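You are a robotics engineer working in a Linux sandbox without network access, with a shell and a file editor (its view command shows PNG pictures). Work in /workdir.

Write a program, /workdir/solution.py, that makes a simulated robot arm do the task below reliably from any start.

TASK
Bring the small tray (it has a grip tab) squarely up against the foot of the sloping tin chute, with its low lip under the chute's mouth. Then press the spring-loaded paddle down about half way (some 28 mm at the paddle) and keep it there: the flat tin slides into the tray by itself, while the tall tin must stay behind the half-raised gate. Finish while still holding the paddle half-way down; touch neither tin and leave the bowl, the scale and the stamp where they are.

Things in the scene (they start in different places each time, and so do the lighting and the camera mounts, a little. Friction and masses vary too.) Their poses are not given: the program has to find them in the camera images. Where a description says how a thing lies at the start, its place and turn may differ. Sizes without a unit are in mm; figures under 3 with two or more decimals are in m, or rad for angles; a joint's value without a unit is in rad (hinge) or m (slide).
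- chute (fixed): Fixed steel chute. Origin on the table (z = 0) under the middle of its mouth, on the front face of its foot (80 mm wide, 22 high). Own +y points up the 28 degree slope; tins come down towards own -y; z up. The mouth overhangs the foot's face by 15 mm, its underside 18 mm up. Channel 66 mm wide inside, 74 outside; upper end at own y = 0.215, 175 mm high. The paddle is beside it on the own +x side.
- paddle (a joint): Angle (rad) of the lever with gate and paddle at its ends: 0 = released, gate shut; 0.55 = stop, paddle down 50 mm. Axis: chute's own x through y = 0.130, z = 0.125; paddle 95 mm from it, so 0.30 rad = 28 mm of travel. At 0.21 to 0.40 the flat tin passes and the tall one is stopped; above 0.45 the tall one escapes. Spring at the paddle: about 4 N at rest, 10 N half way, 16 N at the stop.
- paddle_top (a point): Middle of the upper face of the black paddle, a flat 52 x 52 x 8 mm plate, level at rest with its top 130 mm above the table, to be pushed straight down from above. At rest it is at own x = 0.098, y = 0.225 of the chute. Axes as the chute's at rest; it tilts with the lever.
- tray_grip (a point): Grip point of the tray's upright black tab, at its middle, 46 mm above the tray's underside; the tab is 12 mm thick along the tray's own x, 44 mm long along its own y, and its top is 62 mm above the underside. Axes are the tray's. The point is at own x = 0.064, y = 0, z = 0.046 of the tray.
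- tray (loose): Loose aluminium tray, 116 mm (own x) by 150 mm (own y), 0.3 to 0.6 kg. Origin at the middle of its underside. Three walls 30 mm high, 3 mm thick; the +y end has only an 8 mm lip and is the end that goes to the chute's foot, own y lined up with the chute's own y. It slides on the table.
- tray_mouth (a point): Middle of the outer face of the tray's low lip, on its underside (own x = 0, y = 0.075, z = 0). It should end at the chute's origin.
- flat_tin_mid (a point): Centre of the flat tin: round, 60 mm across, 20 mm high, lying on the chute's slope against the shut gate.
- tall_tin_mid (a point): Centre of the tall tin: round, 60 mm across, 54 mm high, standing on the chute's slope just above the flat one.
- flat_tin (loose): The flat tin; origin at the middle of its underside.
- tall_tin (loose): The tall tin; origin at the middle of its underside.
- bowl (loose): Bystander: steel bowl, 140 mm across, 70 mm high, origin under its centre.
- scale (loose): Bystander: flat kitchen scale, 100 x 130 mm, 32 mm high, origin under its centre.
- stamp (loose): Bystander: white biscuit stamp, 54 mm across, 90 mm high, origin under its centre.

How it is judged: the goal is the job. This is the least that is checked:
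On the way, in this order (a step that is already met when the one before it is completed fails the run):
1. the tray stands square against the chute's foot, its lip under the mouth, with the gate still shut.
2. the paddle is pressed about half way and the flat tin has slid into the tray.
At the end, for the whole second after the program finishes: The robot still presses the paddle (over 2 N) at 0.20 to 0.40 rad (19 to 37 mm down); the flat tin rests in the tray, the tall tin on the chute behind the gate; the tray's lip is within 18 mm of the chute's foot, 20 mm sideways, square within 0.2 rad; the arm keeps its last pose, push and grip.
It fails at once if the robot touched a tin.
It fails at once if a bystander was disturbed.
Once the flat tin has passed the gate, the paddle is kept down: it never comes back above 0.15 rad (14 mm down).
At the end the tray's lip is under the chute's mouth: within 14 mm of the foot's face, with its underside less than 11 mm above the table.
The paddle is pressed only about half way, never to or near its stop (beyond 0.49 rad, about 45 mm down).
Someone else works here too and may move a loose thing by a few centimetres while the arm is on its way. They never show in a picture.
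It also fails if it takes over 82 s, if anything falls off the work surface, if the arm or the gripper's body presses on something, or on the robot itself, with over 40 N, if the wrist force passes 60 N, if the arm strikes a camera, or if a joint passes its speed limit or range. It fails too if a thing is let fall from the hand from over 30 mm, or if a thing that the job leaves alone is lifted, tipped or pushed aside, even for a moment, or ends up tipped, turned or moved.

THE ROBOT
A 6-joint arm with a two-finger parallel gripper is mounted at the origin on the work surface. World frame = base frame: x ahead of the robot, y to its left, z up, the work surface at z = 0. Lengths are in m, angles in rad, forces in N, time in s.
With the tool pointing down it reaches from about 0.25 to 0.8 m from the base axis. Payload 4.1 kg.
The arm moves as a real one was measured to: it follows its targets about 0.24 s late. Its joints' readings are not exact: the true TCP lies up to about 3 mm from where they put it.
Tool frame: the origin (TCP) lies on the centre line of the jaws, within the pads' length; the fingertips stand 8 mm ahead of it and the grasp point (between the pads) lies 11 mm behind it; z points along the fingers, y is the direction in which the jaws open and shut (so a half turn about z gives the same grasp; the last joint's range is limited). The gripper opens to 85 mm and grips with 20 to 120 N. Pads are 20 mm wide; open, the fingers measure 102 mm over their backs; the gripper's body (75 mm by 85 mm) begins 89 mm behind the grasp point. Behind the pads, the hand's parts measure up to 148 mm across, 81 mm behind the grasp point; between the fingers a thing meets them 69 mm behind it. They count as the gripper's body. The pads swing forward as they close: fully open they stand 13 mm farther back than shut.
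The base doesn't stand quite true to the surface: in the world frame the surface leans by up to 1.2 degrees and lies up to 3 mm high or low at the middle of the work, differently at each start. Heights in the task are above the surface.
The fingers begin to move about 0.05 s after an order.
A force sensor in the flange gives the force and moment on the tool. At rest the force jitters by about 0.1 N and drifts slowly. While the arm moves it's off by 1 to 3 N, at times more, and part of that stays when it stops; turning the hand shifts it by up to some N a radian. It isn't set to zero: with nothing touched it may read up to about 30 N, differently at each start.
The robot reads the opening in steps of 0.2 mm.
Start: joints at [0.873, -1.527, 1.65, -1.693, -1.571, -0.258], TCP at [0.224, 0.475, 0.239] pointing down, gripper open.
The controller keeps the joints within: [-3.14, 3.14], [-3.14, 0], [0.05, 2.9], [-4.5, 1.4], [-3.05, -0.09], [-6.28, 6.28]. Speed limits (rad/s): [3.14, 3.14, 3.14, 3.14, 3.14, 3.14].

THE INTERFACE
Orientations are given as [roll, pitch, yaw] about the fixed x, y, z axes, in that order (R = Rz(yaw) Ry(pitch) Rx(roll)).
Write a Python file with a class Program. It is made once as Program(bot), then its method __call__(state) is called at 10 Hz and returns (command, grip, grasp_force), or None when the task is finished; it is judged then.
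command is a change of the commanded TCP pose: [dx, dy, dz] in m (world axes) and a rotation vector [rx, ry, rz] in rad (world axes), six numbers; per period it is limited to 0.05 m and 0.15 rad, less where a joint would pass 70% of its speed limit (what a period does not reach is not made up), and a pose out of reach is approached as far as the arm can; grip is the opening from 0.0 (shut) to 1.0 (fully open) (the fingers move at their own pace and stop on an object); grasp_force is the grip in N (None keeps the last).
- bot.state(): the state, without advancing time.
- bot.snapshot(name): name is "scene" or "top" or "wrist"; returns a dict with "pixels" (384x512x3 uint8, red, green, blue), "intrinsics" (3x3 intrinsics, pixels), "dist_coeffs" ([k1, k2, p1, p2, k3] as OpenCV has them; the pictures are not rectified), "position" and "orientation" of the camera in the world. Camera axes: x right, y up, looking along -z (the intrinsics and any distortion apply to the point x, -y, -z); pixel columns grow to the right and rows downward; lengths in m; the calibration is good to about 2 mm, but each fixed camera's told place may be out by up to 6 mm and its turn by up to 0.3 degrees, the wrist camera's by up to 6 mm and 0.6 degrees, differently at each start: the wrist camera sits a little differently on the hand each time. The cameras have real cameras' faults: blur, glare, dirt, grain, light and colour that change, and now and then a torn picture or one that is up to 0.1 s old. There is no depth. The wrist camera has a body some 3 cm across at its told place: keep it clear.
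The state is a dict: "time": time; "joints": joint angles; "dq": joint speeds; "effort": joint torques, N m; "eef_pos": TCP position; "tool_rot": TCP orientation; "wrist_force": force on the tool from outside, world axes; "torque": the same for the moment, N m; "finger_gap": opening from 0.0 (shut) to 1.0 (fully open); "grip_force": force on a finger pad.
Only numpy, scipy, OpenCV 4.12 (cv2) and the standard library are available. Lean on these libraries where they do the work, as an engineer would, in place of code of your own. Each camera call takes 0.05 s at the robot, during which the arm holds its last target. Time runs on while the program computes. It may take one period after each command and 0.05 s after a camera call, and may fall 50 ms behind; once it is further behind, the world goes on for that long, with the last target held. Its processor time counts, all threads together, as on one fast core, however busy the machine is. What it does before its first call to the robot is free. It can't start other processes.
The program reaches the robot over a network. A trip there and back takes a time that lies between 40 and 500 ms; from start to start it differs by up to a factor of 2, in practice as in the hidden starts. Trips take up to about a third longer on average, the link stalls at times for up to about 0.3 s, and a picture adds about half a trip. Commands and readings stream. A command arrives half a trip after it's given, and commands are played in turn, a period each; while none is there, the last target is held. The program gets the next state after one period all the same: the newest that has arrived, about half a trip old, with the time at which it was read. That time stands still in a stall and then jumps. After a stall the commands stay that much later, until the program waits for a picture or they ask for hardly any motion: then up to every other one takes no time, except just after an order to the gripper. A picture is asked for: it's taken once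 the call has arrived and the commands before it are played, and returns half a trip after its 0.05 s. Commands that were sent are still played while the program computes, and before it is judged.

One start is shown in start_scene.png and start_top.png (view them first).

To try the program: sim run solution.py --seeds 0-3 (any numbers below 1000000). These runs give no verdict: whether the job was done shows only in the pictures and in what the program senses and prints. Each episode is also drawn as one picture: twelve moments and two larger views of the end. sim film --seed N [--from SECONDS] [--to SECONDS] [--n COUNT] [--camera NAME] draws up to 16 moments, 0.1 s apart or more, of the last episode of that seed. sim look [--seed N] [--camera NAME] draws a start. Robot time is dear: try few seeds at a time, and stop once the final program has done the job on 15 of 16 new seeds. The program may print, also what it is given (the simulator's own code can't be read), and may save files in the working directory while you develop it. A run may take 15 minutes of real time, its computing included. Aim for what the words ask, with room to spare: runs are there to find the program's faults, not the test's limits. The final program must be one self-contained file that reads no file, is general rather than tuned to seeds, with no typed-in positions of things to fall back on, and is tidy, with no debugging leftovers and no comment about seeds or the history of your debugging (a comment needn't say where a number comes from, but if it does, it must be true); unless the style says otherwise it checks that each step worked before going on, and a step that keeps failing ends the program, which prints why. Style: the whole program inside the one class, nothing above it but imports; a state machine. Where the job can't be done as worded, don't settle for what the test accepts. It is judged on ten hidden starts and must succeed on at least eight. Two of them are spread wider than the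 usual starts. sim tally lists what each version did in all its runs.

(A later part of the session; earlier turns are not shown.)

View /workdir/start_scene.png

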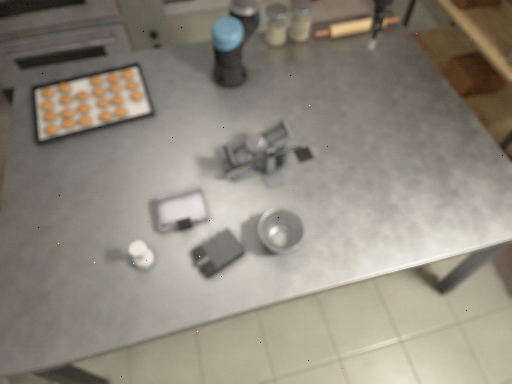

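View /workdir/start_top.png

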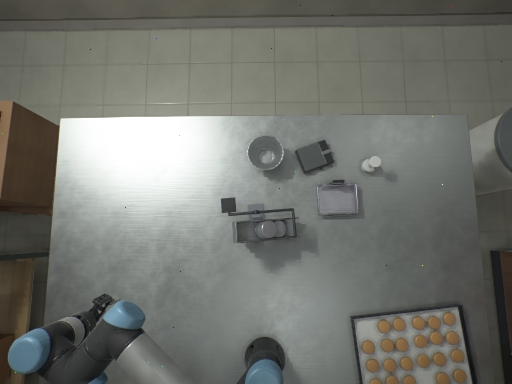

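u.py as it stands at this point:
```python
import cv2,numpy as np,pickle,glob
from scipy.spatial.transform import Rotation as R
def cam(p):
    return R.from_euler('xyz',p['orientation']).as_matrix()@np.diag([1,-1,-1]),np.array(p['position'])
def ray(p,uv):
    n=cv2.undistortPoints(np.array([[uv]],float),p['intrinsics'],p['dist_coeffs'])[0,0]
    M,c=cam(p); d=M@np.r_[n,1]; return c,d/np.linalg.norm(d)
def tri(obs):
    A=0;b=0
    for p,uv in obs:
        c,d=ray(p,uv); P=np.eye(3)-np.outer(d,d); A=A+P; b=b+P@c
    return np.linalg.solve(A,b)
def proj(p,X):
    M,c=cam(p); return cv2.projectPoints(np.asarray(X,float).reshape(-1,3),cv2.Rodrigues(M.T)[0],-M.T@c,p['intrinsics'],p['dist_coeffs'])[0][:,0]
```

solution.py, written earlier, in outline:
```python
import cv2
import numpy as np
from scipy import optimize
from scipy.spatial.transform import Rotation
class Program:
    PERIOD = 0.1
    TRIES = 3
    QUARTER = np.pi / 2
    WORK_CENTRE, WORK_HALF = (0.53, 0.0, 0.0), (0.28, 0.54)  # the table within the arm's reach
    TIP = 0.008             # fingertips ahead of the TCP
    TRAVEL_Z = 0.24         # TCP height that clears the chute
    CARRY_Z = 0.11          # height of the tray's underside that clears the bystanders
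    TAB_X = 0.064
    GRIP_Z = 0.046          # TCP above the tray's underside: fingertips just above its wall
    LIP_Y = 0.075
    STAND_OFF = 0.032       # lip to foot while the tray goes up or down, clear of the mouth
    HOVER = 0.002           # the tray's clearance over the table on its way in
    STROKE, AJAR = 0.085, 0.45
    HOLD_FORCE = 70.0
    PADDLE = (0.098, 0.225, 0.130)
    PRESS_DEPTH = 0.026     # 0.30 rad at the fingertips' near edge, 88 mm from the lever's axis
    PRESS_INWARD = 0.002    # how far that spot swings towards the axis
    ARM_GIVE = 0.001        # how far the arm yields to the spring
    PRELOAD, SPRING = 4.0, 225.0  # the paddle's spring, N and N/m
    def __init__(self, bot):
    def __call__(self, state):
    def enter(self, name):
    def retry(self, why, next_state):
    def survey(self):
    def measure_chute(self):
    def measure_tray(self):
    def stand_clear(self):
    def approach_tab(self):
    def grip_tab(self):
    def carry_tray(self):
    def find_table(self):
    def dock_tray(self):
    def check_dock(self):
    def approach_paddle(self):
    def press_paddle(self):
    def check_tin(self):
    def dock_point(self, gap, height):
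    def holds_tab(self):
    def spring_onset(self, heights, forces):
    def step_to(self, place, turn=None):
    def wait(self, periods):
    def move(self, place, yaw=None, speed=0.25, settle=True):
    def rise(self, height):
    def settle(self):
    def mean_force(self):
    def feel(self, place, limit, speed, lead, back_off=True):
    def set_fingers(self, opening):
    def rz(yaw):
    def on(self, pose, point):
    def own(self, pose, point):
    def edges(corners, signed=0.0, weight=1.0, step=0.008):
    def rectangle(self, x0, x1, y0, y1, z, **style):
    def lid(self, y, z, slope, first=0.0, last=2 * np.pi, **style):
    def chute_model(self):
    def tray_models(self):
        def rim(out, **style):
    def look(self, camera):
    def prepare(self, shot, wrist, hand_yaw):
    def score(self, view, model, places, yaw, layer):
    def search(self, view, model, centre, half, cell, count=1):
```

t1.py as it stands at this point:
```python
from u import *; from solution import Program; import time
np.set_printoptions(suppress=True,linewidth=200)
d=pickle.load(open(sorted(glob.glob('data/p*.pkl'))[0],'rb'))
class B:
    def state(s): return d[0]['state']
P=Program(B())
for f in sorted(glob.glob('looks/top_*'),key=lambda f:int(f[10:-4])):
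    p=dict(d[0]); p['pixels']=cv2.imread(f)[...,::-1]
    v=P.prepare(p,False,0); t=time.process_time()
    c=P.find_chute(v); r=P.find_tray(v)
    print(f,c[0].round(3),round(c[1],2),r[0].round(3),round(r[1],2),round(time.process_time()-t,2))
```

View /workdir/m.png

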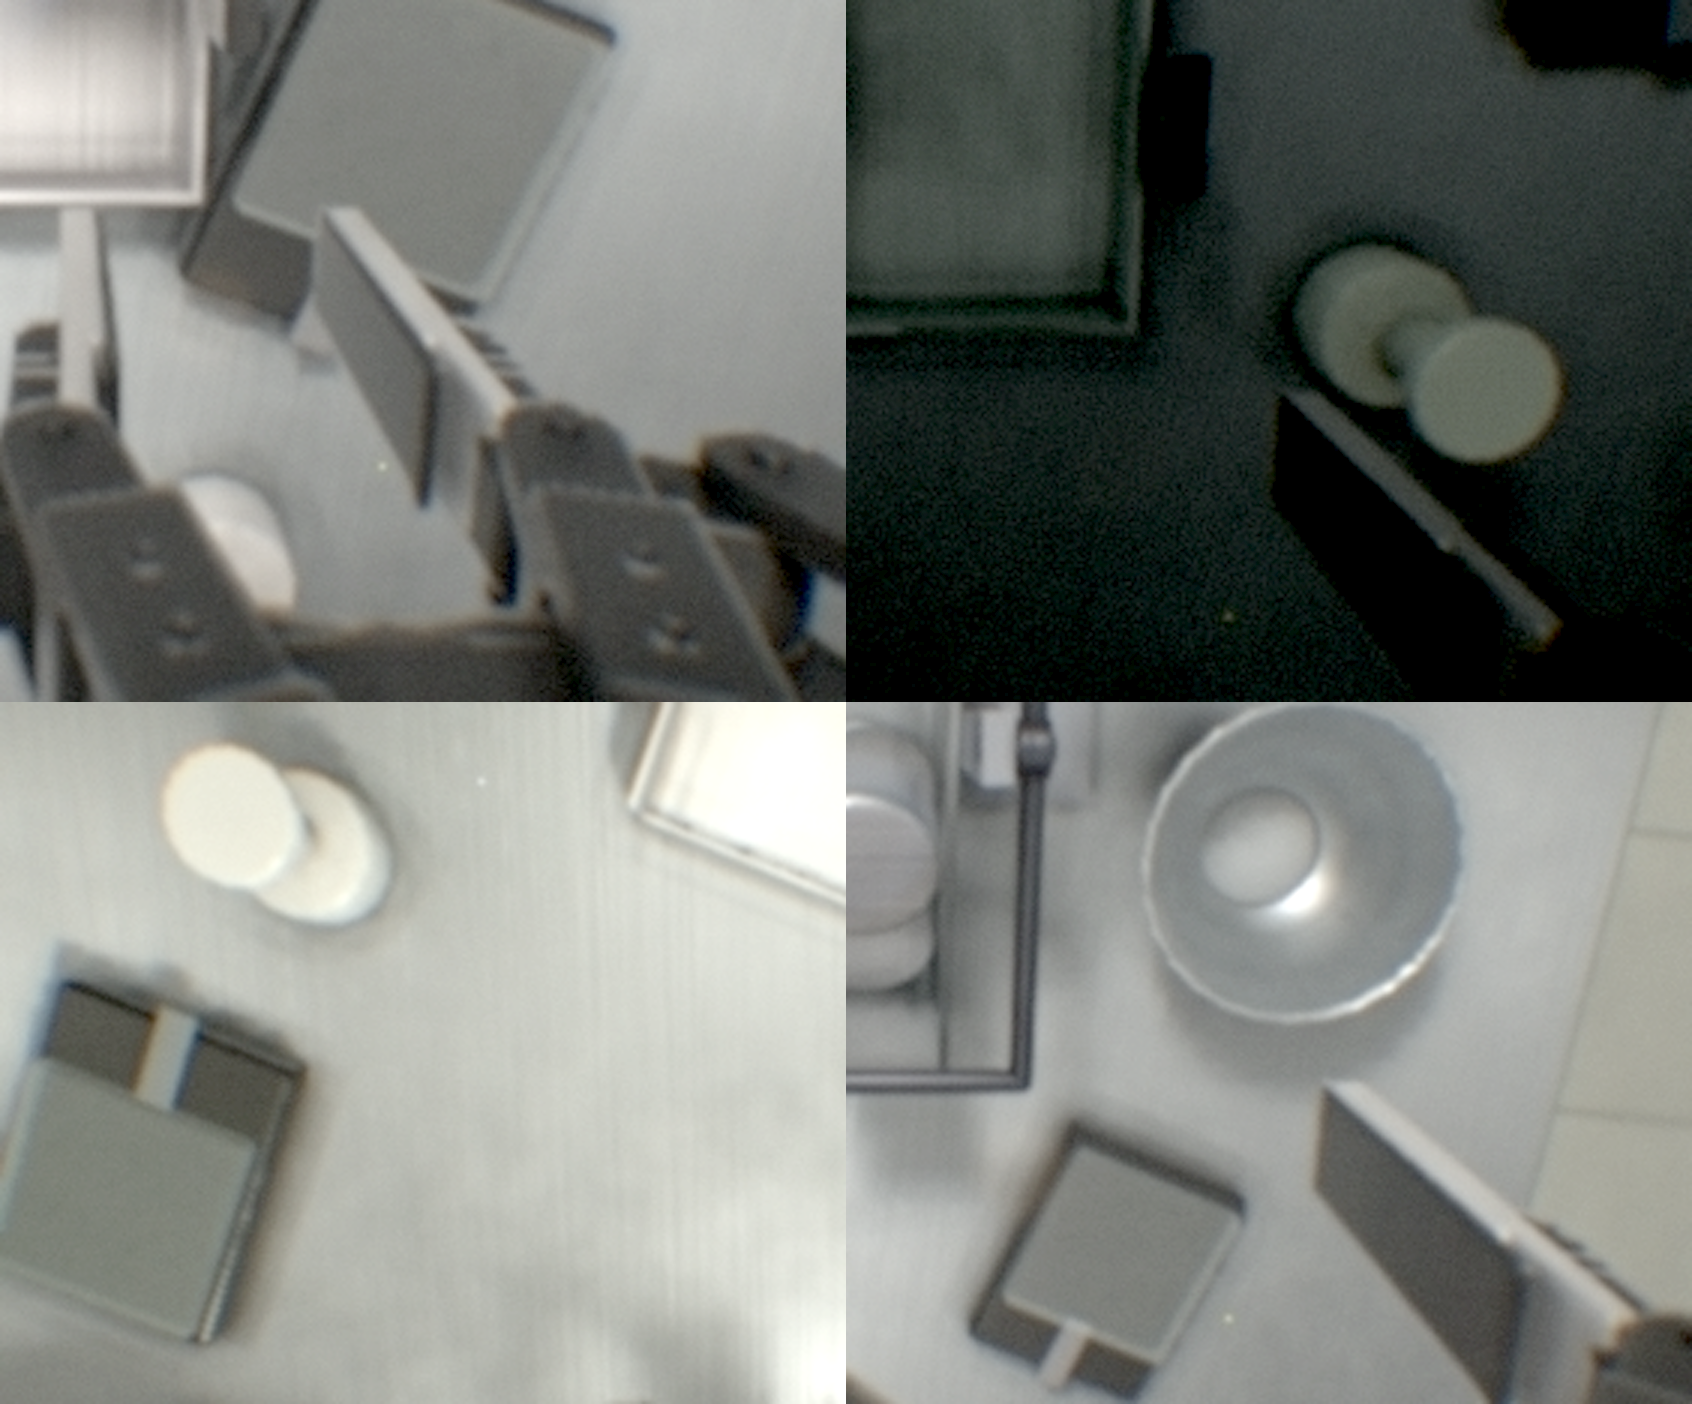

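```bash
cd /workdir; cat > t4.py <<'E'
from u import *; from solution import Program; import time,sys
from multiprocessing import Pool
np.set_printoptions(suppress=True,linewidth=200)
d=pickle.load(open(sorted(glob.glob('data/p*.pkl'))[0],'rb'))
class B:
    def state(s): return d[0]['state']
P=Program(B())
def ring(r,z,**k):
    a=np.linspace(0,2*np.pi,22); return P.edges(np.c_[r*np.cos(a),r*np.sin(a),z+0*a],step=.01,**k)
M={'scale':(P.rectangle(-.05,.05,-.065,.065,.014,signed=.7),np.pi/2),'stamp':(np.vstack([ring(.021,.09,signed=-.8),ring(.027,.01,signed=-.8)]),0),'bowl':(ring(.069,.07),0)}
def f(s):
    p=dict(d[0]); p['pixels']=cv2.imread(f'looks/top_{s}.png')[...,::-1]
    v=P.prepare(p,False,0); c,cs=P.find_chute(v); t,ts=P.find_tray(v); out={}; t0=time.process_time()
    for n,(m,sw) in M.items():
        r=P.search(v,m,np.r_[P.on(c,(0,-.09,0)),0],(.42,.42,0,sw),(.006,.006,1,.1),5)
        r=[P.polish([v],m,x,.002) for x in r]
        r=[x for x in r if np.linalg.norm(x[0][:2]-t[:2])>.07 and np.linalg.norm(x[0][:2]-P.on(c,(0,.1,0))[:2])>.1]
        out[n]=sorted(r,key=lambda x:-x[1])
    return s,c,cs,t,ts,out,time.process_time()-t0
if __name__=='__main__':
    res=Pool(4).map(f,range(168)); pickle.dump(res,open('res.pkl','wb'))
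    for s,c,cs,t,ts,out,dt in res:
        print(s,round(cs,2),round(c[3],2),round(ts,2),round(t[3],2),*[(n,o[0][0][:2].round(2).tolist(),[round(float(x[1]),2) for x in o[:2]]) if o else n for n,o in out.items()],round(dt,1))
E
OMP_NUM_THREADS=1 python3 t4.py
```

```text
0 0.75 -0.19 1.14 -0.4 ('scale', [0.78, -0.21], [0.87, 0.48]) ('stamp', [0.7, -0.33], [0.98, 0.69]) ('bowl', [0.8, -0.01], [0.92, 0.6]) 1.1
1 0.72 0.19 1.17 0.25 ('scale', [0.72, -0.21], [0.95, 0.46]) ('stamp', [0.68, -0.39], [0.96, 0.81]) ('bowl', [0.76, 0.01], [0.83, 0.62]) 1.3
2 0.79 -0.18 1.07 0.1 ('scale', [0.75, -0.21], [0.93, 0.61]) ('stamp', [0.7, -0.35], [0.94, 0.57]) ('bowl', [0.78, 0.05], [0.95, 0.51]) 1.2
3 0.92 0.01 1.1 0.03 ('scale', [0.79, -0.24], [0.81, 0.55]) ('stamp', [0.73, -0.44], [0.96, 0.73]) ('bowl', [0.83, 0.0], [1.19, 0.77]) 1.1
4 0.7 -0.19 1.12 0.15 ('scale', [0.74, -0.26], [0.89, 0.53]) ('stamp', [0.69, -0.39], [0.9, 0.87]) ('bowl', [0.03, -0.01], [0.93, 0.88]) 1.1
5 0.9 -0.08 1.21 0.38 ('scale', [0.78, -0.23], [0.86, 0.59]) ('stamp', [0.68, -0.36], [0.99, 0.73]) ('bowl', [0.81, 0.03], [0.91, 0.77]) 1.1
6 0.79 -0.06 1.11 0.36 ('scale', [0.74, -0.18], [0.88, 0.47]) ('stamp', [0.68, -0.38], [0.89, 0.75]) ('bowl', [0.8, 0.04], [0.89, 0.55]) 1.1
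7 0.89 -0.15 1.13 -0.07 ('scale', [0.75, -0.22], [0.95, 0.56]) ('stamp', [0.65, -0.44], [0.99, 0.94]) ('bowl', [0.75, -0.02], [1.27, 0.83]) 1.3
8 0.84 0.09 1.17 -0.29 ('scale', [0.77, -0.18], [1.08, 0.63]) ('stamp', [0.65, -0.37], [0.89, 0.77]) ('bowl', [0.82, -0.02], [1.08, 0.72]) 1.4
9 0.81 0.13 1.17 0.31 ('scale', [0.72, -0.19], [0.91]) ('stamp', [0.7, -0.35], [0.9, 0.68]) ('bowl', [0.76, 0.02], [0.76, 0.52]) 1.1
10 0.8 -0.17 1.15 0.18 ('scale', [0.8, -0.21], [0.77, 0.63]) ('stamp', [0.67, -0.38], [0.97, 0.8]) ('bowl', [0.07, 0.02], [0.92, 0.92]) 1.2
11 0.7 -0.19 1.08 -0.2 ('scale', [0.77, -0.25], [1.02, 0.5]) ('stamp', [0.65, -0.39], [0.9, 0.88]) ('bowl', [0.74, -0.02], [0.85, 0.63]) 1.1
12 0.91 -0.15 1.17 -0.22 ('scale', [0.78, -0.2], [1.1, 0.57]) ('stamp', [0.78, 0.05], [0.72]) ('bowl', [0.78, 0.04], [1.02, 0.87]) 1.2
13 0.89 -0.08 1.02 -0.01 ('scale', [0.75, -0.25], [1.07, 1.04]) ('stamp', [0.71, -0.37], [0.79, 0.63]) ('bowl', [0.78, -0.03], [0.74, 0.49]) 1.2
14 0.88 0.12 1.11 0.14 ('scale', [0.8, -0.24], [1.07, 0.48]) ('stamp', [0.81, -0.0], [0.85, 0.54]) ('bowl', [0.81, -0.0], [1.24, 0.79]) 1.1
15 0.8 -0.21 1.11 0.35 ('scale', [0.78, -0.28], [1.27, 1.27]) ('stamp', [0.76, -0.02], [0.91, 0.9]) ('bowl', [0.76, -0.02], [1.14, 0.85]) 1.1
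16 0.93 -0.05 1.21 0.17 ('scale', [0.75, -0.23], [0.97, 0.55]) ('stamp', [0.81, 0.02], [0.81, 0.81]) ('bowl', [0.81, 0.02], [0.78, 0.73]) 1.1
17 0.9 -0.07 1.19 0.39 ('scale', [0.73, -0.23], [0.69, 0.6]) ('stamp', [0.68, -0.39], [1.0, 0.66]) ('bowl', [0.78, -0.06], [0.83, 0.52]) 1.1
18 0.67 -0.19 1.15 0.27 ('scale', [0.79, -0.27], [0.95, 0.51]) ('stamp', [0.83, -0.05], [0.94, 0.83]) ('bowl', [0.83, -0.05], [0.86, 0.54]) 1.2
19 0.94 -0.18 1.25 0.09 ('scale', [0.75, -0.21], [1.06]) ('stamp', [0.74, 0.06], [0.92, 0.41]) ('bowl', [0.75, 0.06], [0.93, 0.76]) 1.2
20 0.82 0.0 1.15 -0.36 ('scale', [0.78, -0.25], [0.93, 0.69]) ('stamp', [0.71, -0.39], [0.93, 0.8]) ('bowl', [0.76, 0.05], [1.01, 0.74]) 1.2
21 0.88 -0.15 1.05 -0.21 ('scale', [0.72, -0.19], [1.03, 0.62]) ('stamp', [0.68, -0.37], [0.95, 0.89]) ('bowl', [0.75, 0.08], [1.23, 0.61]) 1.1
22 0.87 0.06 1.09 -0.11 ('scale', [0.72, -0.28], [0.8]) ('stamp', [0.68, -0.42], [0.97, 0.81]) ('bowl', [0.78, -0.02], [1.32, 0.71]) 1.3
23 0.8 -0.18 1.08 -0.08 ('scale', [0.78, -0.26], [1.12, 1.12]) ('stamp', [0.79, 0.03], [0.85, 0.84]) ('bowl', [0.79, 0.03], [1.13, 0.7]) 1.2
24 0.88 -0.03 1.22 -0.41 ('scale', [0.76, -0.26], [1.02, 0.73]) ('stamp', [0.64, -0.42], [1.01, 0.79]) ('bowl', [0.76, -0.02], [1.18, 0.83]) 1.2
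25 0.78 -0.04 1.04 0.23 ('scale', [0.75, -0.26], [1.16]) ('stamp', [0.76, 0.0], [0.8, 0.8]) ('bowl', [0.76, 0.0], [1.08, 0.75]) 1.1
26 0.68 0.06 1.09 -0.0 ('scale', [0.74, -0.23], [0.84, 0.48]) ('stamp', [0.67, -0.41], [0.92, 0.82]) ('bowl', [0.8, -0.02], [0.93, 0.63]) 1.1
27 0.81 -0.1 1.13 0.27 ('scale', [0.79, -0.2], [1.06, 0.64]) ('stamp', [0.74, 0.03], [0.82, 0.76]) ('bowl', [0.75, 0.03], [1.31, 0.64]) 1.1
28 0.8 -0.2 1.16 -0.37 ('scale', [0.7, -0.24], [1.05, 0.51]) ('stamp', [0.78, 0.03], [0.77, 0.66]) ('bowl', [0.8, 0.02], [1.14, 0.84]) 1.1
29 0.88 -0.08 1.08 0.31 ('scale', [0.76, -0.28], [0.73, 0.52]) ('stamp', [0.69, -0.41], [0.98, 0.7]) ('bowl', [0.78, -0.02], [1.26, 0.88]) 1.1
30 0.96 0.06 1.3 -0.08 ('scale', [0.72, -0.19], [1.11, 0.63]) ('stamp', [0.8, 0.03], [0.72, 0.53]) ('bowl', [0.8, 0.02], [1.09, 0.85]) 1.2
31 0.68 -0.05 1.05 -0.29 ('scale', [0.7, -0.19], [0.96, 0.61]) ('stamp', [0.63, -0.36], [0.93, 0.85]) ('bowl', [0.78, 0.02], [0.79, 0.56]) 1.2
32 0.95 -0.05 1.3 0.35 ('scale', [0.78, -0.2], [0.93, 0.46]) ('stamp', [0.7, -0.38], [1.0, 0.76]) ('bowl', [0.83, -0.01], [1.23, 0.83]) 1.1
33 0.85 -0.12 1.05 -0.17 ('scale', [0.74, -0.21], [0.71, 0.54]) ('stamp', [0.68, -0.37], [0.98, 0.8]) ('bowl', [0.81, 0.04], [1.19, 0.86]) 1.3
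34 0.79 0.03 1.1 -0.29 ('scale', [0.74, -0.26], [1.17, 1.17]) ('stamp', [0.82, 0.03], [0.7, 0.64]) ('bowl', [0.82, 0.03], [1.02, 0.8]) 1.3
35 0.69 0.19 1.15 -0.14 ('scale', [0.73, -0.22], [0.76, 0.59]) ('stamp', [0.66, -0.42], [0.98, 0.9]) ('bowl', [0.8, -0.02], [1.11, 0.57]) 1.2
36 0.84 -0.06 0.96 0.28 ('scale', [0.76, -0.24], [0.99, 0.68]) ('stamp', [0.75, 0.03], [0.91, 0.89]) ('bowl', [0.75, 0.03], [1.32, 0.84]) 1.1
37 0.92 0.09 1.3 -0.28 ('scale', [0.78, -0.27], [0.98, 0.67]) ('stamp', [0.7, -0.4], [1.01, 0.7]) ('bowl', [0.75, -0.06], [0.78, 0.62]) 1.1
38 0.88 0.02 1.16 0.06 ('scale', [0.77, -0.27], [1.02, 0.52]) ('stamp', [0.76, 0.02], [0.73, 0.73]) ('bowl', [0.77, 0.02], [1.28, 0.68]) 1.1
39 0.81 -0.08 0.99 -0.14 ('scale', [0.8, -0.21], [1.07, 1.06]) ('stamp', [0.77, -0.01], [0.94, 0.94]) ('bowl', [0.77, -0.01], [1.03, 0.54]) 1.2
40 0.91 -0.17 1.17 -0.35 ('scale', [0.72, -0.23], [0.97, 0.97]) ('stamp', [0.65, -0.41], [1.03, 0.8]) ('bowl', [0.73, -0.05], [0.94, 0.59]) 1.1
41 0.84 0.12 1.19 -0.08 ('scale', [0.79, -0.2], [1.11, 0.57]) ('stamp', [0.73, -0.39], [0.85, 0.83]) ('bowl', [0.8, 0.07], [1.24, 0.77]) 1.1
42 0.85 0.04 1.09 0.2 ('scale', [0.75, -0.23], [0.95, 0.55]) ('stamp', [0.63, -0.4], [0.9, 0.83]) ('bowl', [0.79, 0.02], [1.31, 0.76]) 1.1
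43 0.83 0.12 0.94 -0.2 ('scale', [0.73, -0.22], [0.71, 0.47]) ('stamp', [0.69, -0.4], [0.92, 0.77]) ('bowl', [0.78, -0.05], [0.84, 0.6]) 1.1
44 0.88 0.21 1.03 0.34 ('scale', [0.77, -0.23], [1.02, 0.72]) ('stamp', [0.73, -0.38], [0.95, 0.73]) ('bowl', [0.77, -0.01], [1.21, 0.7]) 1.2
45 0.86 0.12 1.53 -0.01 ('scale', [0.77, -0.26], [0.7, 0.6]) ('stamp', [0.71, -0.37], [0.85, 0.73]) ('bowl', [0.83, -0.0], [0.73, 0.61]) 1.2
46 0.77 0.06 0.99 -0.33 ('scale', [0.81, -0.23], [0.86, 0.69]) ('stamp', [0.8, -0.0], [0.76]) ('bowl', [0.8, 0.0], [0.7, 0.59]) 1.2
47 0.91 -0.13 1.07 0.23 ('scale', [0.78, -0.22], [0.88, 0.57]) ('stamp', [0.69, -0.37], [0.93, 0.77]) ('bowl', [0.79, -0.02], [1.29, 0.72]) 1.2
48 0.83 0.05 1.16 -0.09 ('scale', [0.75, -0.28], [0.97, 0.69]) ('stamp', [0.7, -0.41], [0.95, 0.81]) ('bowl', [0.74, -0.02], [1.29, 0.71]) 1.2
49 0.86 0.07 1.25 0.18 ('scale', [0.75, -0.23], [0.83, 0.5]) ('stamp', [0.67, -0.37], [0.95, 0.79]) ('bowl', [0.78, 0.02], [1.28, 0.74]) 1.2
50 0.88 0.19 1.26 -0.33 ('scale', [0.79, -0.25], [0.86, 0.56]) ('stamp', [0.73, 0.05], [0.86, 0.71]) ('bowl', [0.74, 0.05], [1.24, 0.69]) 1.3
51 0.87 -0.14 1.19 0.19 ('scale', [0.74, -0.2], [0.99, 0.66]) ('stamp', [0.65, -0.35], [0.94, 0.73]) ('bowl', [0.8, -0.0], [0.94, 0.62]) 1.2
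52 0.88 -0.19 1.22 -0.32 ('scale', [0.76, -0.22], [1.05, 0.62]) ('stamp', [0.83, 0.02], [0.72, 0.66]) ('bowl', [0.82, 0.01], [1.14, 0.78]) 1.2
53 0.99 0.19 1.27 0.09 ('scale', [0.81, -0.22], [1.07, 0.52]) ('stamp', [0.8, 0.07], [0.75, 0.46]) ('bowl', [0.8, 0.06], [1.17, 0.77]) 1.1
54 0.82 0.03 1.18 -0.29 ('scale', [0.8, -0.26], [0.98, 0.55]) ('stamp', [0.81, 0.01], [0.87, 0.87]) ('bowl', [0.8, 0.01], [0.93, 0.6]) 1.3
55 0.7 -0.12 1.02 -0.16 ('scale', [0.81, -0.22], [0.78]) ('stamp', [0.66, -0.42], [0.98, 0.77]) ('bowl', [0.78, 0.02], [0.8, 0.58]) 1.2
56 0.85 0.12 1.04 -0.33 ('scale', [0.78, -0.22], [0.91, 0.56]) ('stamp', [0.8, 0.04], [0.78, 0.77]) ('bowl', [0.8, 0.04], [0.82, 0.61]) 1.3
57 0.8 -0.06 1.16 0.39 ('scale', [0.73, -0.24], [0.81, 0.53]) ('stamp', [0.7, -0.4], [1.02, 0.77]) ('bowl', [0.8, -0.03], [0.94, 0.62]) 1.2
58 0.71 -0.14 1.12 -0.12 ('scale', [0.77, -0.24], [1.0, 0.53]) ('stamp', [0.78, -0.04], [0.9, 0.9]) ('bowl', [0.02, -0.02], [0.97, 0.9]) 1.1
59 0.97 -0.07 1.16 -0.01 ('scale', [0.76, -0.2], [0.66, 0.57]) ('stamp', [0.62, -0.37], [0.98, 0.72]) ('bowl', [0.75, -0.01], [1.26, 0.77]) 1.2
60 0.82 0.18 1.23 0.2 ('scale', [0.76, -0.2], [1.04, 0.65]) ('stamp', [0.83, 0.01], [0.8]) ('bowl', [0.84, 0.01], [0.99, 0.8]) 1.1
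61 0.81 0.06 1.1 0.08 ('scale', [0.76, -0.27], [0.96, 0.53]) ('stamp', [0.68, -0.35], [0.92, 0.88]) ('bowl', [0.8, 0.03], [1.15, 0.65]) 1.1
62 0.69 -0.08 1.12 -0.19 ('scale', [0.79, -0.22], [0.94, 0.49]) ('stamp', [0.7, -0.36], [0.82, 0.61]) ('bowl', [0.74, 0.06], [0.69, 0.56]) 1.2
63 0.93 0.02 1.16 -0.08 ('scale', [0.77, -0.18], [0.68]) ('stamp', [0.72, -0.38], [0.92, 0.82]) ('bowl', [0.77, 0.06], [1.36, 0.73]) 1.1
64 0.75 -0.06 0.9 -0.43 ('scale', [0.75, -0.23], [0.81, 0.48]) ('stamp', [0.69, -0.4], [0.87, 0.72]) ('bowl', [0.81, 0.05], [0.93, 0.56]) 1.1
65 0.89 -0.14 1.21 -0.06 ('scale', [0.78, -0.25], [1.01, 0.47]) ('stamp', [0.77, 0.06], [0.7, 0.5]) ('bowl', [0.77, 0.04], [1.1, 0.6]) 1.1
66 0.72 0.04 1.06 0.11 ('scale', [0.73, -0.29], [0.96, 0.53]) ('stamp', [0.66, -0.39], [0.92, 0.9]) ('bowl', [0.81, 0.02], [0.99, 0.66]) 1.2
67 0.87 -0.1 1.21 0.29 ('scale', [0.75, -0.19], [1.03, 0.58]) ('stamp', [0.64, -0.4], [1.01, 0.84]) ('bowl', [0.75, 0.02], [0.99, 0.72]) 1.2
68 0.99 0.07 1.27 0.04 ('scale', [0.75, -0.27], [0.99, 0.54]) ('stamp', [0.76, 0.02], [0.83]) ('bowl', [0.76, 0.02], [0.89, 0.83]) 1.2
69 0.85 0.08 1.04 0.13 ('scale', [0.77, -0.23], [0.99]) ('stamp', [0.74, 0.04], [0.73]) ('bowl', [0.75, 0.03], [1.05, 0.59]) 1.2
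70 0.88 0.18 1.13 -0.36 ('scale', [0.73, -0.22], [1.1, 0.6]) ('stamp', [0.78, 0.04], [0.92, 0.92]) ('bowl', [0.78, 0.04], [0.97, 0.75]) 1.2
71 0.89 0.06 1.07 0.18 ('scale', [0.78, -0.23], [1.07, 0.62]) ('stamp', [0.69, -0.36], [0.9, 0.76]) ('bowl', [0.77, 0.02], [1.18, 0.69]) 1.2
72 0.88 -0.18 1.06 -0.06 ('scale', [0.73, -0.26], [0.63, 0.54]) ('stamp', [0.68, -0.42], [1.01, 0.74]) ('bowl', [0.72, -0.0], [1.32, 0.79]) 1.2
73 0.87 0.18 1.08 0.15 ('scale', [0.73, -0.25], [1.11]) ('stamp', [0.76, -0.0], [0.85, 0.85]) ('bowl', [0.76, -0.01], [1.15, 0.83]) 1.2
74 0.83 0.06 1.03 0.32 ('scale', [0.72, -0.28], [1.0, 1.0]) ('stamp', [0.65, -0.42], [0.9, 0.89]) ('bowl', [0.78, -0.01], [1.25, 0.75]) 1.1
75 0.79 0.09 1.16 -0.3 ('scale', [0.77, -0.22], [1.21, 0.5]) ('stamp', [0.77, 0.03], [0.89, 0.63]) ('bowl', [0.78, 0.03], [1.15, 0.77]) 1.1
76 0.78 0.08 1.12 -0.22 ('scale', [0.78, -0.22], [0.63, 0.51]) ('stamp', [0.73, -0.36], [0.89, 0.84]) ('bowl', [0.83, 0.02], [1.15, 0.42]) 1.3
77 0.93 -0.09 1.13 -0.09 ('scale', [0.74, -0.26], [1.01, 0.56]) ('stamp', [0.64, -0.42], [1.03, 0.83]) ('bowl', [0.76, 0.01], [0.97, 0.86]) 1.1
78 0.78 0.15 1.12 0.18 ('scale', [0.77, -0.25], [0.82, 0.51]) ('stamp', [0.67, -0.43], [1.0, 0.75]) ('bowl', [0.82, 0.02], [1.3, 0.8]) 1.2
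79 0.73 -0.21 1.3 -0.4 ('scale', [0.78, -0.21], [1.17, 0.59]) ('stamp', [0.63, -0.36], [0.92, 0.78]) ('bowl', [0.79, -0.03], [1.27, 0.6]) 1.2
80 0.8 0.01 1.17 -0.21 ('scale', [0.78, -0.27], [1.08, 0.51]) ('stamp', [0.83, -0.04], [0.77, 0.74]) ('bowl', [0.83, -0.04], [1.19, 0.84]) 1.2
81 0.75 0.06 1.05 0.38 ('scale', [0.75, -0.25], [0.92, 0.56]) ('stamp', [0.66, -0.38], [0.93, 0.9]) ('bowl', [0.77, -0.0], [1.0, 0.63]) 1.2
82 0.84 0.16 1.07 -0.42 ('scale', [0.74, -0.22], [0.88, 0.5]) ('stamp', [0.76, 0.03], [0.84]) ('bowl', [0.76, 0.03], [1.17, 0.76]) 1.1
83 0.64 -0.07 1.06 -0.11 ('scale', [0.75, -0.25], [0.98, 0.53]) ('stamp', [0.67, -0.41], [0.99, 0.79]) ('bowl', [0.8, 0.03], [1.09, 0.72]) 1.1
84 0.85 0.14 1.09 -0.19 ('scale', [0.8, -0.23], [1.24, 1.24]) ('stamp', [0.81, 0.06], [0.89, 0.89]) ('bowl', [0.81, 0.06], [1.1, 0.82]) 1.1
85 0.82 -0.0 1.08 0.38 ('scale', [0.75, -0.26], [1.17, 0.63]) ('stamp', [0.8, -0.02], [0.84, 0.79]) ('bowl', [0.8, -0.02], [1.13, 0.78]) 1.1
86 0.91 -0.05 1.15 -0.08 ('scale', [0.76, -0.25], [0.91, 0.5]) ('stamp', [0.64, -0.35], [0.95, 0.75]) ('bowl', [0.76, 0.01], [0.99, 0.6]) 1.2
87 0.82 -0.01 0.93 -0.35 ('scale', [0.79, -0.21], [0.84, 0.5]) ('stamp', [0.67, -0.4], [0.81, 0.6]) ('bowl', [0.82, 0.05], [0.9, 0.49]) 1.2
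88 0.81 0.06 0.97 -0.25 ('scale', [0.78, -0.24], [0.82, 0.56]) ('stamp', [0.77, 0.01], [0.89, 0.82]) ('bowl', [0.78, 0.01], [1.33, 0.82]) 1.2
89 0.91 -0.21 1.24 -0.2 ('scale', [0.76, -0.26], [0.8, 0.52]) ('stamp', [0.66, -0.42], [1.01, 0.72]) ('bowl', [0.8, -0.02], [1.24, 0.82]) 1.2
90 0.77 -0.03 1.24 0.11 ('scale', [0.77, -0.21], [0.9, 0.61]) ('stamp', [0.65, -0.33], [0.76, 0.64]) ('bowl', [0.77, 0.0], [0.75, 0.57]) 1.2
91 0.98 -0.07 1.21 -0.01 ('scale', [0.77, -0.22], [1.01, 0.69]) ('stamp', [0.7, -0.41], [0.96, 0.6]) ('bowl', [0.84, -0.02], [0.98, 0.63]) 1.2
92 0.83 -0.06 1.16 -0.04 ('scale', [0.75, -0.19], [1.0, 0.56]) ('stamp', [0.67, -0.39], [0.95, 0.74]) ('bowl', [0.81, 0.02], [1.23, 0.53]) 1.1
93 0.87 -0.04 1.17 0.14 ('scale', [0.77, -0.2], [1.01, 0.68]) ('stamp', [0.67, -0.4], [1.01, 0.81]) ('bowl', [0.81, 0.0], [1.16, 0.69]) 1.0
94 0.85 -0.22 1.08 -0.35 ('scale', [0.77, -0.26], [0.7, 0.64]) ('stamp', [0.64, -0.35], [0.97, 0.63]) ('bowl', [0.81, 0.04], [0.82, 0.71]) 1.1
95 0.82 -0.09 1.17 0.14 ('scale', [0.76, -0.22], [0.68, 0.57]) ('stamp', [0.63, -0.36], [1.01, 0.98]) ('bowl', [0.78, 0.06], [1.1, 0.59]) 1.2
96 0.99 -0.02 1.37 -0.04 ('scale', [0.76, -0.19], [0.88, 0.57]) ('stamp', [0.65, -0.38], [1.02, 0.73]) ('bowl', [0.8, -0.0], [0.88, 0.51]) 1.1
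97 0.84 0.21 1.11 0.27 ('scale', [0.77, -0.2], [0.71, 0.47]) ('stamp', [0.68, -0.39], [0.99, 0.69]) ('bowl', [0.79, 0.07], [1.16, 0.64]) 1.1
98 0.9 -0.12 1.15 -0.09 ('scale', [0.76, -0.23], [1.13, 0.56]) ('stamp', [0.81, 0.02], [0.7]) ('bowl', [0.81, 0.02], [0.81, 0.68]) 1.1
99 0.91 0.18 1.28 -0.11 ('scale', [0.77, -0.2], [1.04, 0.55]) ('stamp', [0.7, -0.33], [0.99, 0.78]) ('bowl', [0.81, 0.02], [0.8, 0.76]) 1.3
100 0.82 -0.16 1.08 0.09 ('scale', [0.75, -0.24], [1.05, 1.05]) ('stamp', [0.79, 0.06], [0.73, 0.7]) ('bowl', [0.79, 0.06], [0.91, 0.86]) 1.2
101 0.85 0.02 1.17 -0.38 ('scale', [0.77, -0.25], [0.98, 0.55]) ('stamp', [0.69, -0.39], [0.83, 0.79]) ('bowl', [0.82, -0.02], [1.16, 0.66]) 1.2
102 0.83 -0.07 1.06 0.0 ('scale', [0.76, -0.19], [1.26, 0.57]) ('stamp', [0.75, 0.03], [0.9]) ('bowl', [0.75, 0.03], [0.97, 0.67]) 1.2
103 0.82 0.16 1.25 0.38 ('scale', [0.8, -0.21], [0.87, 0.57]) ('stamp', [0.67, -0.39], [0.92, 0.71]) ('bowl', [0.79, -0.2], [0.62, 0.6]) 1.1
104 0.94 -0.16 1.26 0.24 ('scale', [0.78, -0.24], [1.04, 0.64]) ('stamp', [0.79, 0.05], [0.93, 0.83]) ('bowl', [0.79, 0.05], [1.08, 0.8]) 1.1
105 0.9 -0.02 1.11 -0.2 ('scale', [0.78, -0.22], [0.94, 0.52]) ('stamp', [0.69, -0.41], [1.01, 0.89]) ('bowl', [0.78, -0.03], [1.22, 0.9]) 1.2
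106 1.01 0.01 1.06 -0.22 ('scale', [0.82, -0.21], [1.12, 1.12]) ('stamp', [0.7, -0.36], [0.97, 0.79]) ('bowl', [0.78, 0.0], [0.91, 0.55]) 1.1
107 0.72 0.1 1.21 -0.35 ('scale', [0.77, -0.25], [0.99, 0.59]) ('stamp', [0.7, -0.38], [0.96, 0.86]) ('bowl', [0.06, 0.01], [0.98, 0.97]) 1.2
108 0.92 -0.09 1.21 -0.33 ('scale', [0.73, -0.24], [1.04, 0.58]) ('stamp', [0.74, -0.04], [0.94, 0.94]) ('bowl', [0.74, -0.04], [1.31, 0.87]) 1.2
109 0.9 -0.09 1.05 -0.28 ('scale', [0.79, -0.24], [1.08, 0.64]) ('stamp', [0.69, -0.39], [0.92, 0.84]) ('bowl', [0.81, 0.03], [1.02, 0.78]) 1.2
110 0.94 -0.01 1.04 0.13 ('scale', [0.79, -0.23], [1.12, 0.56]) ('stamp', [0.79, 0.04], [0.82, 0.82]) ('bowl', [0.79, 0.04], [1.04, 0.79]) 1.3
111 0.8 0.08 1.15 -0.1 ('scale', [0.76, -0.21], [0.76, 0.61]) ('stamp', [0.7, -0.34], [0.88, 0.79]) ('bowl', [0.76, 0.07], [1.12, 0.65]) 1.4
112 0.88 -0.21 1.1 0.18 ('scale', [0.79, -0.23], [0.84, 0.55]) ('stamp', [0.69, -0.42], [0.94, 0.78]) ('bowl', [0.81, 0.01], [1.36, 0.61]) 1.2
113 0.7 0.04 1.01 -0.34 ('scale', [0.78, -0.29], [0.89, 0.58]) ('stamp', [0.69, -0.35], [0.83, 0.82]) ('bowl', [0.76, -0.02], [0.86, 0.69]) 1.1
114 0.84 0.07 1.03 -0.28 ('scale', [0.76, -0.24], [0.89, 0.51]) ('stamp', [0.69, -0.43], [0.97, 0.66]) ('bowl', [0.82, -0.01], [1.36, 0.57]) 1.1
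115 0.67 0.15 1.02 -0.28 ('scale', [0.76, -0.24], [0.78, 0.48]) ('stamp', [0.69, -0.39], [0.92, 0.8]) ('bowl', [0.82, -0.0], [1.21, 0.62]) 1.1
116 0.78 0.2 1.08 0.4 ('scale', [0.78, -0.26], [0.82, 0.52]) ('stamp', [0.72, -0.39], [0.96, 0.82]) ('bowl', [0.78, -0.01], [1.05, 0.77]) 1.2
117 0.8 -0.06 1.03 0.29 ('scale', [0.72, -0.25], [1.16, 1.15]) ('stamp', [0.8, 0.06], [0.66, 0.65]) ('bowl', [0.8, 0.05], [1.18, 0.83]) 1.2
118 0.87 -0.08 1.19 -0.04 ('scale', [0.76, -0.23], [0.87, 0.53]) ('stamp', [0.68, -0.38], [0.96, 0.77]) ('bowl', [0.78, -0.03], [0.97, 0.66]) 1.1
119 0.87 -0.14 1.26 0.1 ('scale', [0.75, -0.27], [0.98, 0.54]) ('stamp', [0.77, -0.0], [0.85, 0.54]) ('bowl', [0.78, -0.0], [1.07, 0.67]) 1.1
120 0.69 0.06 1.07 -0.26 ('scale', [0.73, -0.26], [1.08, 0.63]) ('stamp', [0.68, -0.37], [0.75, 0.72]) ('bowl', [0.81, 0.05], [0.84, 0.5]) 1.1
121 0.84 0.05 1.36 -0.05 ('scale', [0.72, -0.24], [0.83, 0.53]) ('stamp', [0.69, -0.36], [0.96, 0.8]) ('bowl', [0.81, 0.05], [1.21, 0.65]) 1.2
122 0.86 -0.1 1.21 -0.27 ('scale', [0.75, -0.25], [0.91, 0.54]) ('stamp', [0.71, -0.4], [0.97, 0.79]) ('bowl', [0.82, 0.05], [1.07, 0.65]) 1.1
123 0.87 -0.13 0.8 -0.21 ('scale', [0.74, -0.25], [0.68, 0.47]) ('stamp', [0.65, -0.41], [0.79, 0.78]) ('bowl', [0.79, 0.02], [1.08, 0.85]) 1.2
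124 0.97 0.1 1.24 -0.2 ('scale', [0.8, -0.3], [1.08, 1.07]) ('stamp', [0.8, 0.03], [0.84, 0.84]) ('bowl', [0.8, 0.03], [1.1, 0.84]) 1.1
125 0.98 -0.1 0.99 0.28 ('scale', [0.76, -0.2], [0.92, 0.59]) ('stamp', [0.78, -0.03], [0.74, 0.48]) ('bowl', [0.79, -0.03], [1.15, 0.75]) 1.1
126 0.82 0.2 1.12 -0.05 ('scale', [0.8, -0.22], [1.17, 0.66]) ('stamp', [0.76, 0.0], [0.89, 0.7]) ('bowl', [0.76, 0.01], [1.04, 0.55]) 1.1
127 0.84 0.15 1.21 -0.09 ('scale', [0.76, -0.25], [1.07]) ('stamp', [0.8, -0.03], [0.88, 0.79]) ('bowl', [0.8, -0.03], [1.19, 0.69]) 1.2
128 0.73 -0.04 1.21 0.12 ('scale', [0.79, -0.21], [0.89, 0.61]) ('stamp', [0.7, -0.36], [0.95, 0.83]) ('bowl', [0.75, 0.03], [1.0, 0.76]) 1.2
129 0.79 0.17 1.16 0.1 ('scale', [0.73, -0.25], [0.89, 0.52]) ('stamp', [0.64, -0.42], [0.96, 0.82]) ('bowl', [0.76, 0.01], [0.9, 0.57]) 1.1
130 0.94 -0.06 1.05 -0.27 ('scale', [0.76, -0.19], [1.05, 1.05]) ('stamp', [0.68, -0.36], [0.95, 0.78]) ('bowl', [0.76, 0.04], [0.99, 0.88]) 1.1
131 0.77 -0.16 1.11 -0.36 ('scale', [0.76, -0.25], [0.9, 0.54]) ('stamp', [0.65, -0.39], [0.85, 0.74]) ('bowl', [0.78, -0.0], [1.08, 0.55]) 1.1
132 0.88 0.17 1.13 0.41 ('scale', [0.75, -0.19], [1.05, 1.05]) ('stamp', [0.67, -0.38], [0.99, 0.87]) ('bowl', [0.73, -0.0], [1.07, 0.55]) 1.2
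133 0.87 0.03 1.11 0.13 ('scale', [0.72, -0.29], [1.02, 0.68]) ('stamp', [0.64, -0.42], [0.96, 0.74]) ('bowl', [0.74, 0.03], [0.92, 0.63]) 1.1
134 0.92 0.11 1.1 -0.16 ('scale', [0.73, -0.21], [1.01, 0.52]) ('stamp', [0.76, 0.03], [0.71, 0.46]) ('bowl', [0.76, 0.02], [0.84, 0.53]) 1.1
135 0.87 0.2 1.34 0.34 ('scale', [0.76, -0.22], [0.81, 0.59]) ('stamp', [0.66, -0.42], [1.0, 0.75]) ('bowl', [0.78, -0.03], [0.99, 0.76]) 1.2
136 0.88 -0.04 1.28 -0.02 ('scale', [0.75, -0.24], [0.87, 0.58]) ('stamp', [0.69, -0.41], [0.97, 0.85]) ('bowl', [0.84, -0.01], [1.16, 1.02]) 1.1
137 0.8 0.06 1.1 -0.02 ('scale', [0.78, -0.2], [1.14, 1.14]) ('stamp', [0.74, -0.35], [0.88, 0.84]) ('bowl', [0.79, -0.03], [1.07, 0.62]) 1.1
138 0.83 0.2 1.05 -0.06 ('scale', [0.76, -0.22], [0.8, 0.43]) ('stamp', [0.69, -0.37], [0.9, 0.74]) ('bowl', [0.81, 0.04], [1.14, 0.54]) 1.1
139 0.74 -0.2 1.24 0.35 ('scale', [0.79, -0.22], [0.8, 0.58]) ('stamp', [0.66, -0.37], [0.94, 0.88]) ('bowl', [0.77, 0.0], [1.3, 0.56]) 1.1
140 0.88 -0.11 1.27 -0.08 ('scale', [0.75, -0.21], [0.98, 0.59]) ('stamp', [0.71, -0.38], [0.97, 0.87]) ('bowl', [0.77, -0.01], [1.32, 0.9]) 1.2
141 0.95 -0.14 1.18 0.23 ('scale', [0.75, -0.27], [1.01, 0.64]) ('stamp', [0.66, -0.44], [0.94, 0.61]) ('bowl', [0.78, 0.01], [0.96, 0.66]) 1.1
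142 0.93 0.19 1.08 0.13 ('scale', [0.77, -0.24], [0.99, 0.66]) ('stamp', [0.67, -0.39], [0.92, 0.59]) ('bowl', [0.78, -0.01], [0.9, 0.6]) 1.1
143 0.98 0.08 1.29 0.2 ('scale', [0.79, -0.23], [1.08]) ('stamp', [0.8, 0.01], [0.78, 0.47]) ('bowl', [0.8, 0.01], [1.15, 0.74]) 1.2
144 0.61 -0.15 1.04 -0.37 ('scale', [0.77, -0.2], [0.92, 0.56]) ('stamp', [0.7, -0.37], [1.01, 0.86]) ('bowl', [0.79, 0.05], [0.97, 0.62]) 1.1
145 0.72 -0.11 1.17 0.1 ('scale', [0.76, -0.19], [1.07, 1.07]) ('stamp', [0.73, -0.0], [0.78, 0.69]) ('bowl', [0.73, -0.0], [0.78, 0.64]) 1.3
146 0.88 -0.07 1.32 -0.03 ('scale', [0.73, -0.24], [0.93, 0.52]) ('stamp', [0.64, -0.39], [1.0, 0.78]) ('bowl', [0.81, -0.02], [1.28, 1.27]) 1.1
147 0.87 0.02 1.05 -0.4 ('scale', [0.77, -0.28], [1.24, 0.56]) ('stamp', [0.79, 0.02], [0.73]) ('bowl', [0.79, 0.03], [1.04, 0.76]) 1.2
148 0.84 0.08 1.17 -0.14 ('scale', [0.7, -0.25], [1.06, 0.45]) ('stamp', [0.73, -0.0], [0.96, 0.95]) ('bowl', [0.74, -0.0], [1.12, 0.81]) 1.2
149 0.87 0.07 1.16 0.16 ('scale', [0.72, -0.24], [1.19, 1.19]) ('stamp', [0.78, 0.0], [0.73, 0.5]) ('bowl', [0.79, 0.0], [0.9, 0.76]) 1.1
150 0.69 -0.08 1.1 0.12 ('scale', [0.73, -0.21], [0.86, 0.51]) ('stamp', [0.68, -0.4], [0.84, 0.83]) ('bowl', [0.81, 0.01], [1.07, 0.65]) 1.1
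151 0.73 0.05 1.11 -0.09 ('scale', [0.75, -0.22], [1.04, 1.04]) ('stamp', [0.66, -0.42], [0.95, 0.71]) ('bowl', [0.81, 0.03], [0.97, 0.62]) 1.3
152 0.77 0.03 1.04 0.3 ('scale', [0.75, -0.26], [1.17, 0.6]) ('stamp', [0.77, -0.02], [0.9, 0.89]) ('bowl', [0.77, -0.02], [1.26, 0.87]) 1.2
153 0.69 0.11 1.22 0.23 ('scale', [0.72, -0.25], [1.1, 0.67]) ('stamp', [0.67, -0.41], [0.94, 0.91]) ('bowl', [0.76, 0.02], [0.95, 0.67]) 1.1
154 0.93 -0.14 1.19 -0.1 ('scale', [0.73, -0.23], [0.98, 0.6]) ('stamp', [0.68, -0.38], [0.8, 0.72]) ('bowl', [0.78, 0.04], [0.96, 0.73]) 1.1
155 0.78 0.05 1.15 -0.28 ('scale', [0.7, -0.2], [1.15, 0.51]) ('stamp', [0.74, 0.01], [0.93, 0.62]) ('bowl', [0.74, 0.01], [1.25, 0.87]) 1.1
156 0.82 -0.15 1.31 0.33 ('scale', [0.73, -0.27], [1.13, 0.59]) ('stamp', [0.79, 0.04], [0.82]) ('bowl', [0.79, 0.04], [0.85, 0.69]) 1.2
157 0.94 -0.14 1.21 0.28 ('scale', [0.73, -0.24], [0.75, 0.59]) ('stamp', [0.68, -0.36], [1.0, 0.59]) ('bowl', [0.81, 0.06], [0.85, 0.67]) 1.1
158 0.92 0.03 1.11 -0.34 ('scale', [0.72, -0.21], [0.88, 0.46]) ('stamp', [0.64, -0.36], [1.04, 0.78]) ('bowl', [0.8, 0.03], [0.97, 0.74]) 1.2
159 0.78 -0.08 1.15 -0.02 ('scale', [0.74, -0.25], [0.99, 0.56]) ('stamp', [0.73, -0.0], [0.91, 0.86]) ('bowl', [0.73, -0.0], [1.14, 0.7]) 1.1
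160 0.8 0.02 1.12 -0.05 ('scale', [0.74, -0.26], [0.94]) ('stamp', [0.79, 0.03], [0.66, 0.53]) ('bowl', [0.82, 0.02], [1.01, 0.65]) 1.2
161 0.79 -0.1 1.06 0.06 ('scale', [0.75, -0.2], [1.04, 0.6]) ('stamp', [0.74, 0.0], [0.93, 0.85]) ('bowl', [0.74, 0.0], [1.24, 0.68]) 1.1
162 0.82 0.1 1.1 0.37 ('scale', [0.76, -0.28], [0.83, 0.58]) ('stamp', [0.64, -0.35], [0.93, 0.71]) ('bowl', [0.78, 0.02], [1.07, 0.55]) 1.3
163 0.78 0.14 1.26 -0.11 ('scale', [0.78, -0.24], [0.97, 0.97]) ('stamp', [0.72, -0.37], [0.9, 0.69]) ('bowl', [0.81, 0.0], [1.15, 0.63]) 1.2
164 0.69 -0.14 1.15 0.27 ('scale', [0.8, -0.27], [1.02, 0.49]) ('stamp', [0.72, -0.38], [0.86, 0.74]) ('bowl', [0.84, 0.0], [0.95, 0.63]) 1.1
165 0.79 0.15 1.28 0.01 ('scale', [0.78, -0.25], [0.87]) ('stamp', [0.67, -0.38], [1.03, 0.66]) ('bowl', [0.81, 0.02], [0.98, 0.63]) 1.1
166 0.8 -0.13 1.4 0.11 ('scale', [0.72, -0.24], [0.97, 0.52]) ('stamp', [0.68, -0.4], [0.97, 0.86]) ('bowl', [0.77, 0.04], [1.33, 0.59]) 1.1
167 0.82 -0.14 1.14 -0.33 ('scale', [0.77, -0.22], [1.11, 0.55]) ('stamp', [0.78, -0.02], [0.66, 0.5]) ('bowl', [0.79, -0.03], [0.85, 0.67]) 1.1
```

```bash
cd /workdir; cat > t5.py <<'E'
from t4 import *
res=pickle.load(open('res.pkl','rb'))
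def rect(x0,x1,y0,y1): return P.rectangle(x0,x1,y0,y1,0,step=.002)[:,:3]
T=np.vstack([rect(-.058,.058,-.075,.075),rect(.058,.07,-.022,.022)])
def clr(pts,n,p):
    q=P.own(p,pts)[:,:2]
    if n=='scale':
        e=np.abs(q)-[.05,.065]; return (np.linalg.norm(np.maximum(e,0),axis=1)+np.minimum(e.max(1),0)).min()
    return np.linalg.norm(q,axis=1).min()-{'bowl':.07,'stamp':.027}[n]
rows=[]
for s,c,cs,t,ts,out,dt in res:
    r=[s]
    for n in out:
        p=out[n][0][0]
        if n=='stamp' and p[1]>-.2: r+=[999]*3; continue
        r+=[1e3*clr(P.on(c,T+[0,-.075-g,0]),n,p) for g in(0,.032)]+[1e3*clr(P.on(t,T),n,p)]
    r.append(1e3*max(P.own(c,P.on(t,T))[:,1])); rows.append(r)
rows=np.array(rows).round()
print('seed scale(dock,standoff,start) stamp(..) bowl(..) trayfront')
for k in (2,5,7,3,6): print(rows[np.argsort(rows[:,k])[:9]],'\n')
print(rows[np.argsort(-rows[:,-1])[:8]])
C=np.array([r[1] for r in res]); Tt=np.array([r[3] for r in res]); print(C.min(0),C.max(0),Tt.min(0),Tt.max(0))
E
python3 t5.py
```

```text
seed scale(dock,standoff,start) stamp(..) bowl(..) trayfront
[[ 114.  -13.  -12.  117.  111.   79.   85.  105.  128.  301. -121.]
 [   9.   -2.   -9.  133.  106.   74.  133.   77.   97.  277. -102.]
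 [ 138.   24.   22.  208.  178.  146.  155.  101.  110.  372. -195.]
 [ 121.   31.   28.  137.  129.  100.  148.  153.  170.  294.  -92.]
 [ 101.   46.   37.  164.  167.  135.  163.   71.   79.  255. -113.]
 [  92.   31.   38.   70.   80.   49.   37.  147.  172.  213.  -63.]
 [  78.   48.   43.  180.  203.  171.  113.  120.  130.  313. -148.]
 [ 115.   53.   45.  206.  203.  171.  180.   99.  108.  332. -165.]
 [ 151.   59.   46.   91.  186.  154.   55.  124.  140.  280. -170.]] 

[[  92.   31.   38.   70.   80.   49.   37.  147.  172.  213.  -63.]
 [ 131.   88.   84.  194.   97.   71.  157.  122.  147.  255.  -63.]
 [   9.   -2.   -9.  133.  106.   74.  133.   77.   97.  277. -102.]
 [ 114.  -13.  -12.  117.  111.   79.   85.  105.  128.  301. -121.]
 [ 163.   64.   59.   40.  111.   81.   33.  126.  140.  163.  -74.]
 [ 162.  102.   92.  195.  115.   83.  112.  115.  127.  314. -113.]
 [ 111.   96.   96.   81.  117.   94.   39.  162.  183.  273. -144.]
 [ 121.   31.   28.  137.  129.  100.  148.  153.  170.  294.  -92.]
 [ 128.   87.   87.  139.  126.  102.   40.   99.  121.  257. -189.]] 

[[ 116.  190.  158.   96.  332.  300.  118.   46.   37.  189. -240.]
 [  73.  134.  103.  190.  999.  999.  999.   51.   49.  315. -313.]
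 [   1.   94.   62.  120.  300.  268.   64.   52.   52.  285. -333.]
 [ 129.  137.  105.  171.  330.  298.  131.   56.   55.  279. -261.]
 [  62.  146.  133.  188.  258.  229.   93.   60.   67.  342. -362.]
 [  81.  146.  118.  134.  288.  256.   66.   61.   61.  254. -290.]
 [  38.   72.   68.  239.  999.  999.  999.   65.   79.  385. -283.]
 [ 159.  108.  101.  216.  999.  999.  999.   67.   73.  292. -251.]
 [  22.   97.   67.  119.  272.  241.  105.   68.   70.  341. -361.]] 

[[ 123.  231.  219.   26.  308.  283.   98.  203.  210.  130. -141.]
 [ 160.   81.   70.   26.  999.  999.  999.  164.  178.  191. -106.]
 [ 125.  216.  209.   29.  999.  999.  999.  177.  177.  118. -223.]
 [  80.  108.   96.   30.  999.  999.  999.  140.  148.  180. -141.]
 [ 148.  217.  193.   31.  999.  999.  999.  152.  148.   53. -176.]
 [  93.  166.  154.   32.  320.  289.  121.  131.  132.  126. -187.]
 [  25.  128.  120.   33.  999.  999.  999.  140.  152.  101.  -39.]
 [   2.  148.  148.   35.  203.  186.   37.  163.  182.  196. -118.]
 [  42.  100.   94.   39.  176.  145.   42.  151.  162.  175. -125.]] 

[[   5.  175.  172.  130.  185.  161.   32.  186.  199.  345. -273.]
 [ 163.   64.   59.   40.  111.   81.   33.  126.  140.  163.  -74.]
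 [ 106.  241.  235.   72.  287.  260.   36.  162.  164.  114. -195.]
 [  92.   31.   38.   70.   80.   49.   37.  147.  172.  213.  -63.]
 [   2.  148.  148.   35.  203.  186.   37.  163.  182.  196. -118.]
 [  91.  179.  165.   52.  346.  318.   38.  187.  187.  195. -293.]
 [ 111.   96.   96.   81.  117.   94.   39.  162.  183.  273. -144.]
 [ 128.   87.   87.  139.  126.  102.   40.   99.  121.  257. -189.]
 [  45.  130.  111.   59.  220.  189.   41.  128.  132.  254. -259.]] 

[[ 18. 114. 105. 185. 999. 999. 999. 119. 134. 245. -23.]
 [ 66. 103.  89.  48. 160. 130. 123. 166. 179. 145. -30.]
 [152. 156. 153.  66. 999. 999. 999. 180. 188. 133. -31.]
 [ 88. 138. 133. 168. 999. 999. 999. 118. 126. 154. -36.]
 [ 36. 187. 184. 157. 999. 999. 999. 190. 203. 208. -36.]
 [ 44. 159. 148.  62. 211. 187. 132. 193. 200. 133. -39.]
 [ 25. 128. 120.  33. 999. 999. 999. 140. 152. 101. -39.]
 [ 94. 215. 213.  81. 198. 178.  80. 207. 222. 135. -42.]]
[ 0.38966477 -0.15412553 -0.00130926 -0.21820778] [0.64322431 0.14429951 0.00107808 0.21082982] [ 0.35378198 -0.42490779 -0.00123918 -0.4318687 ] [ 0.62477326 -0.11557307  0.00078339  0.41057248]
```

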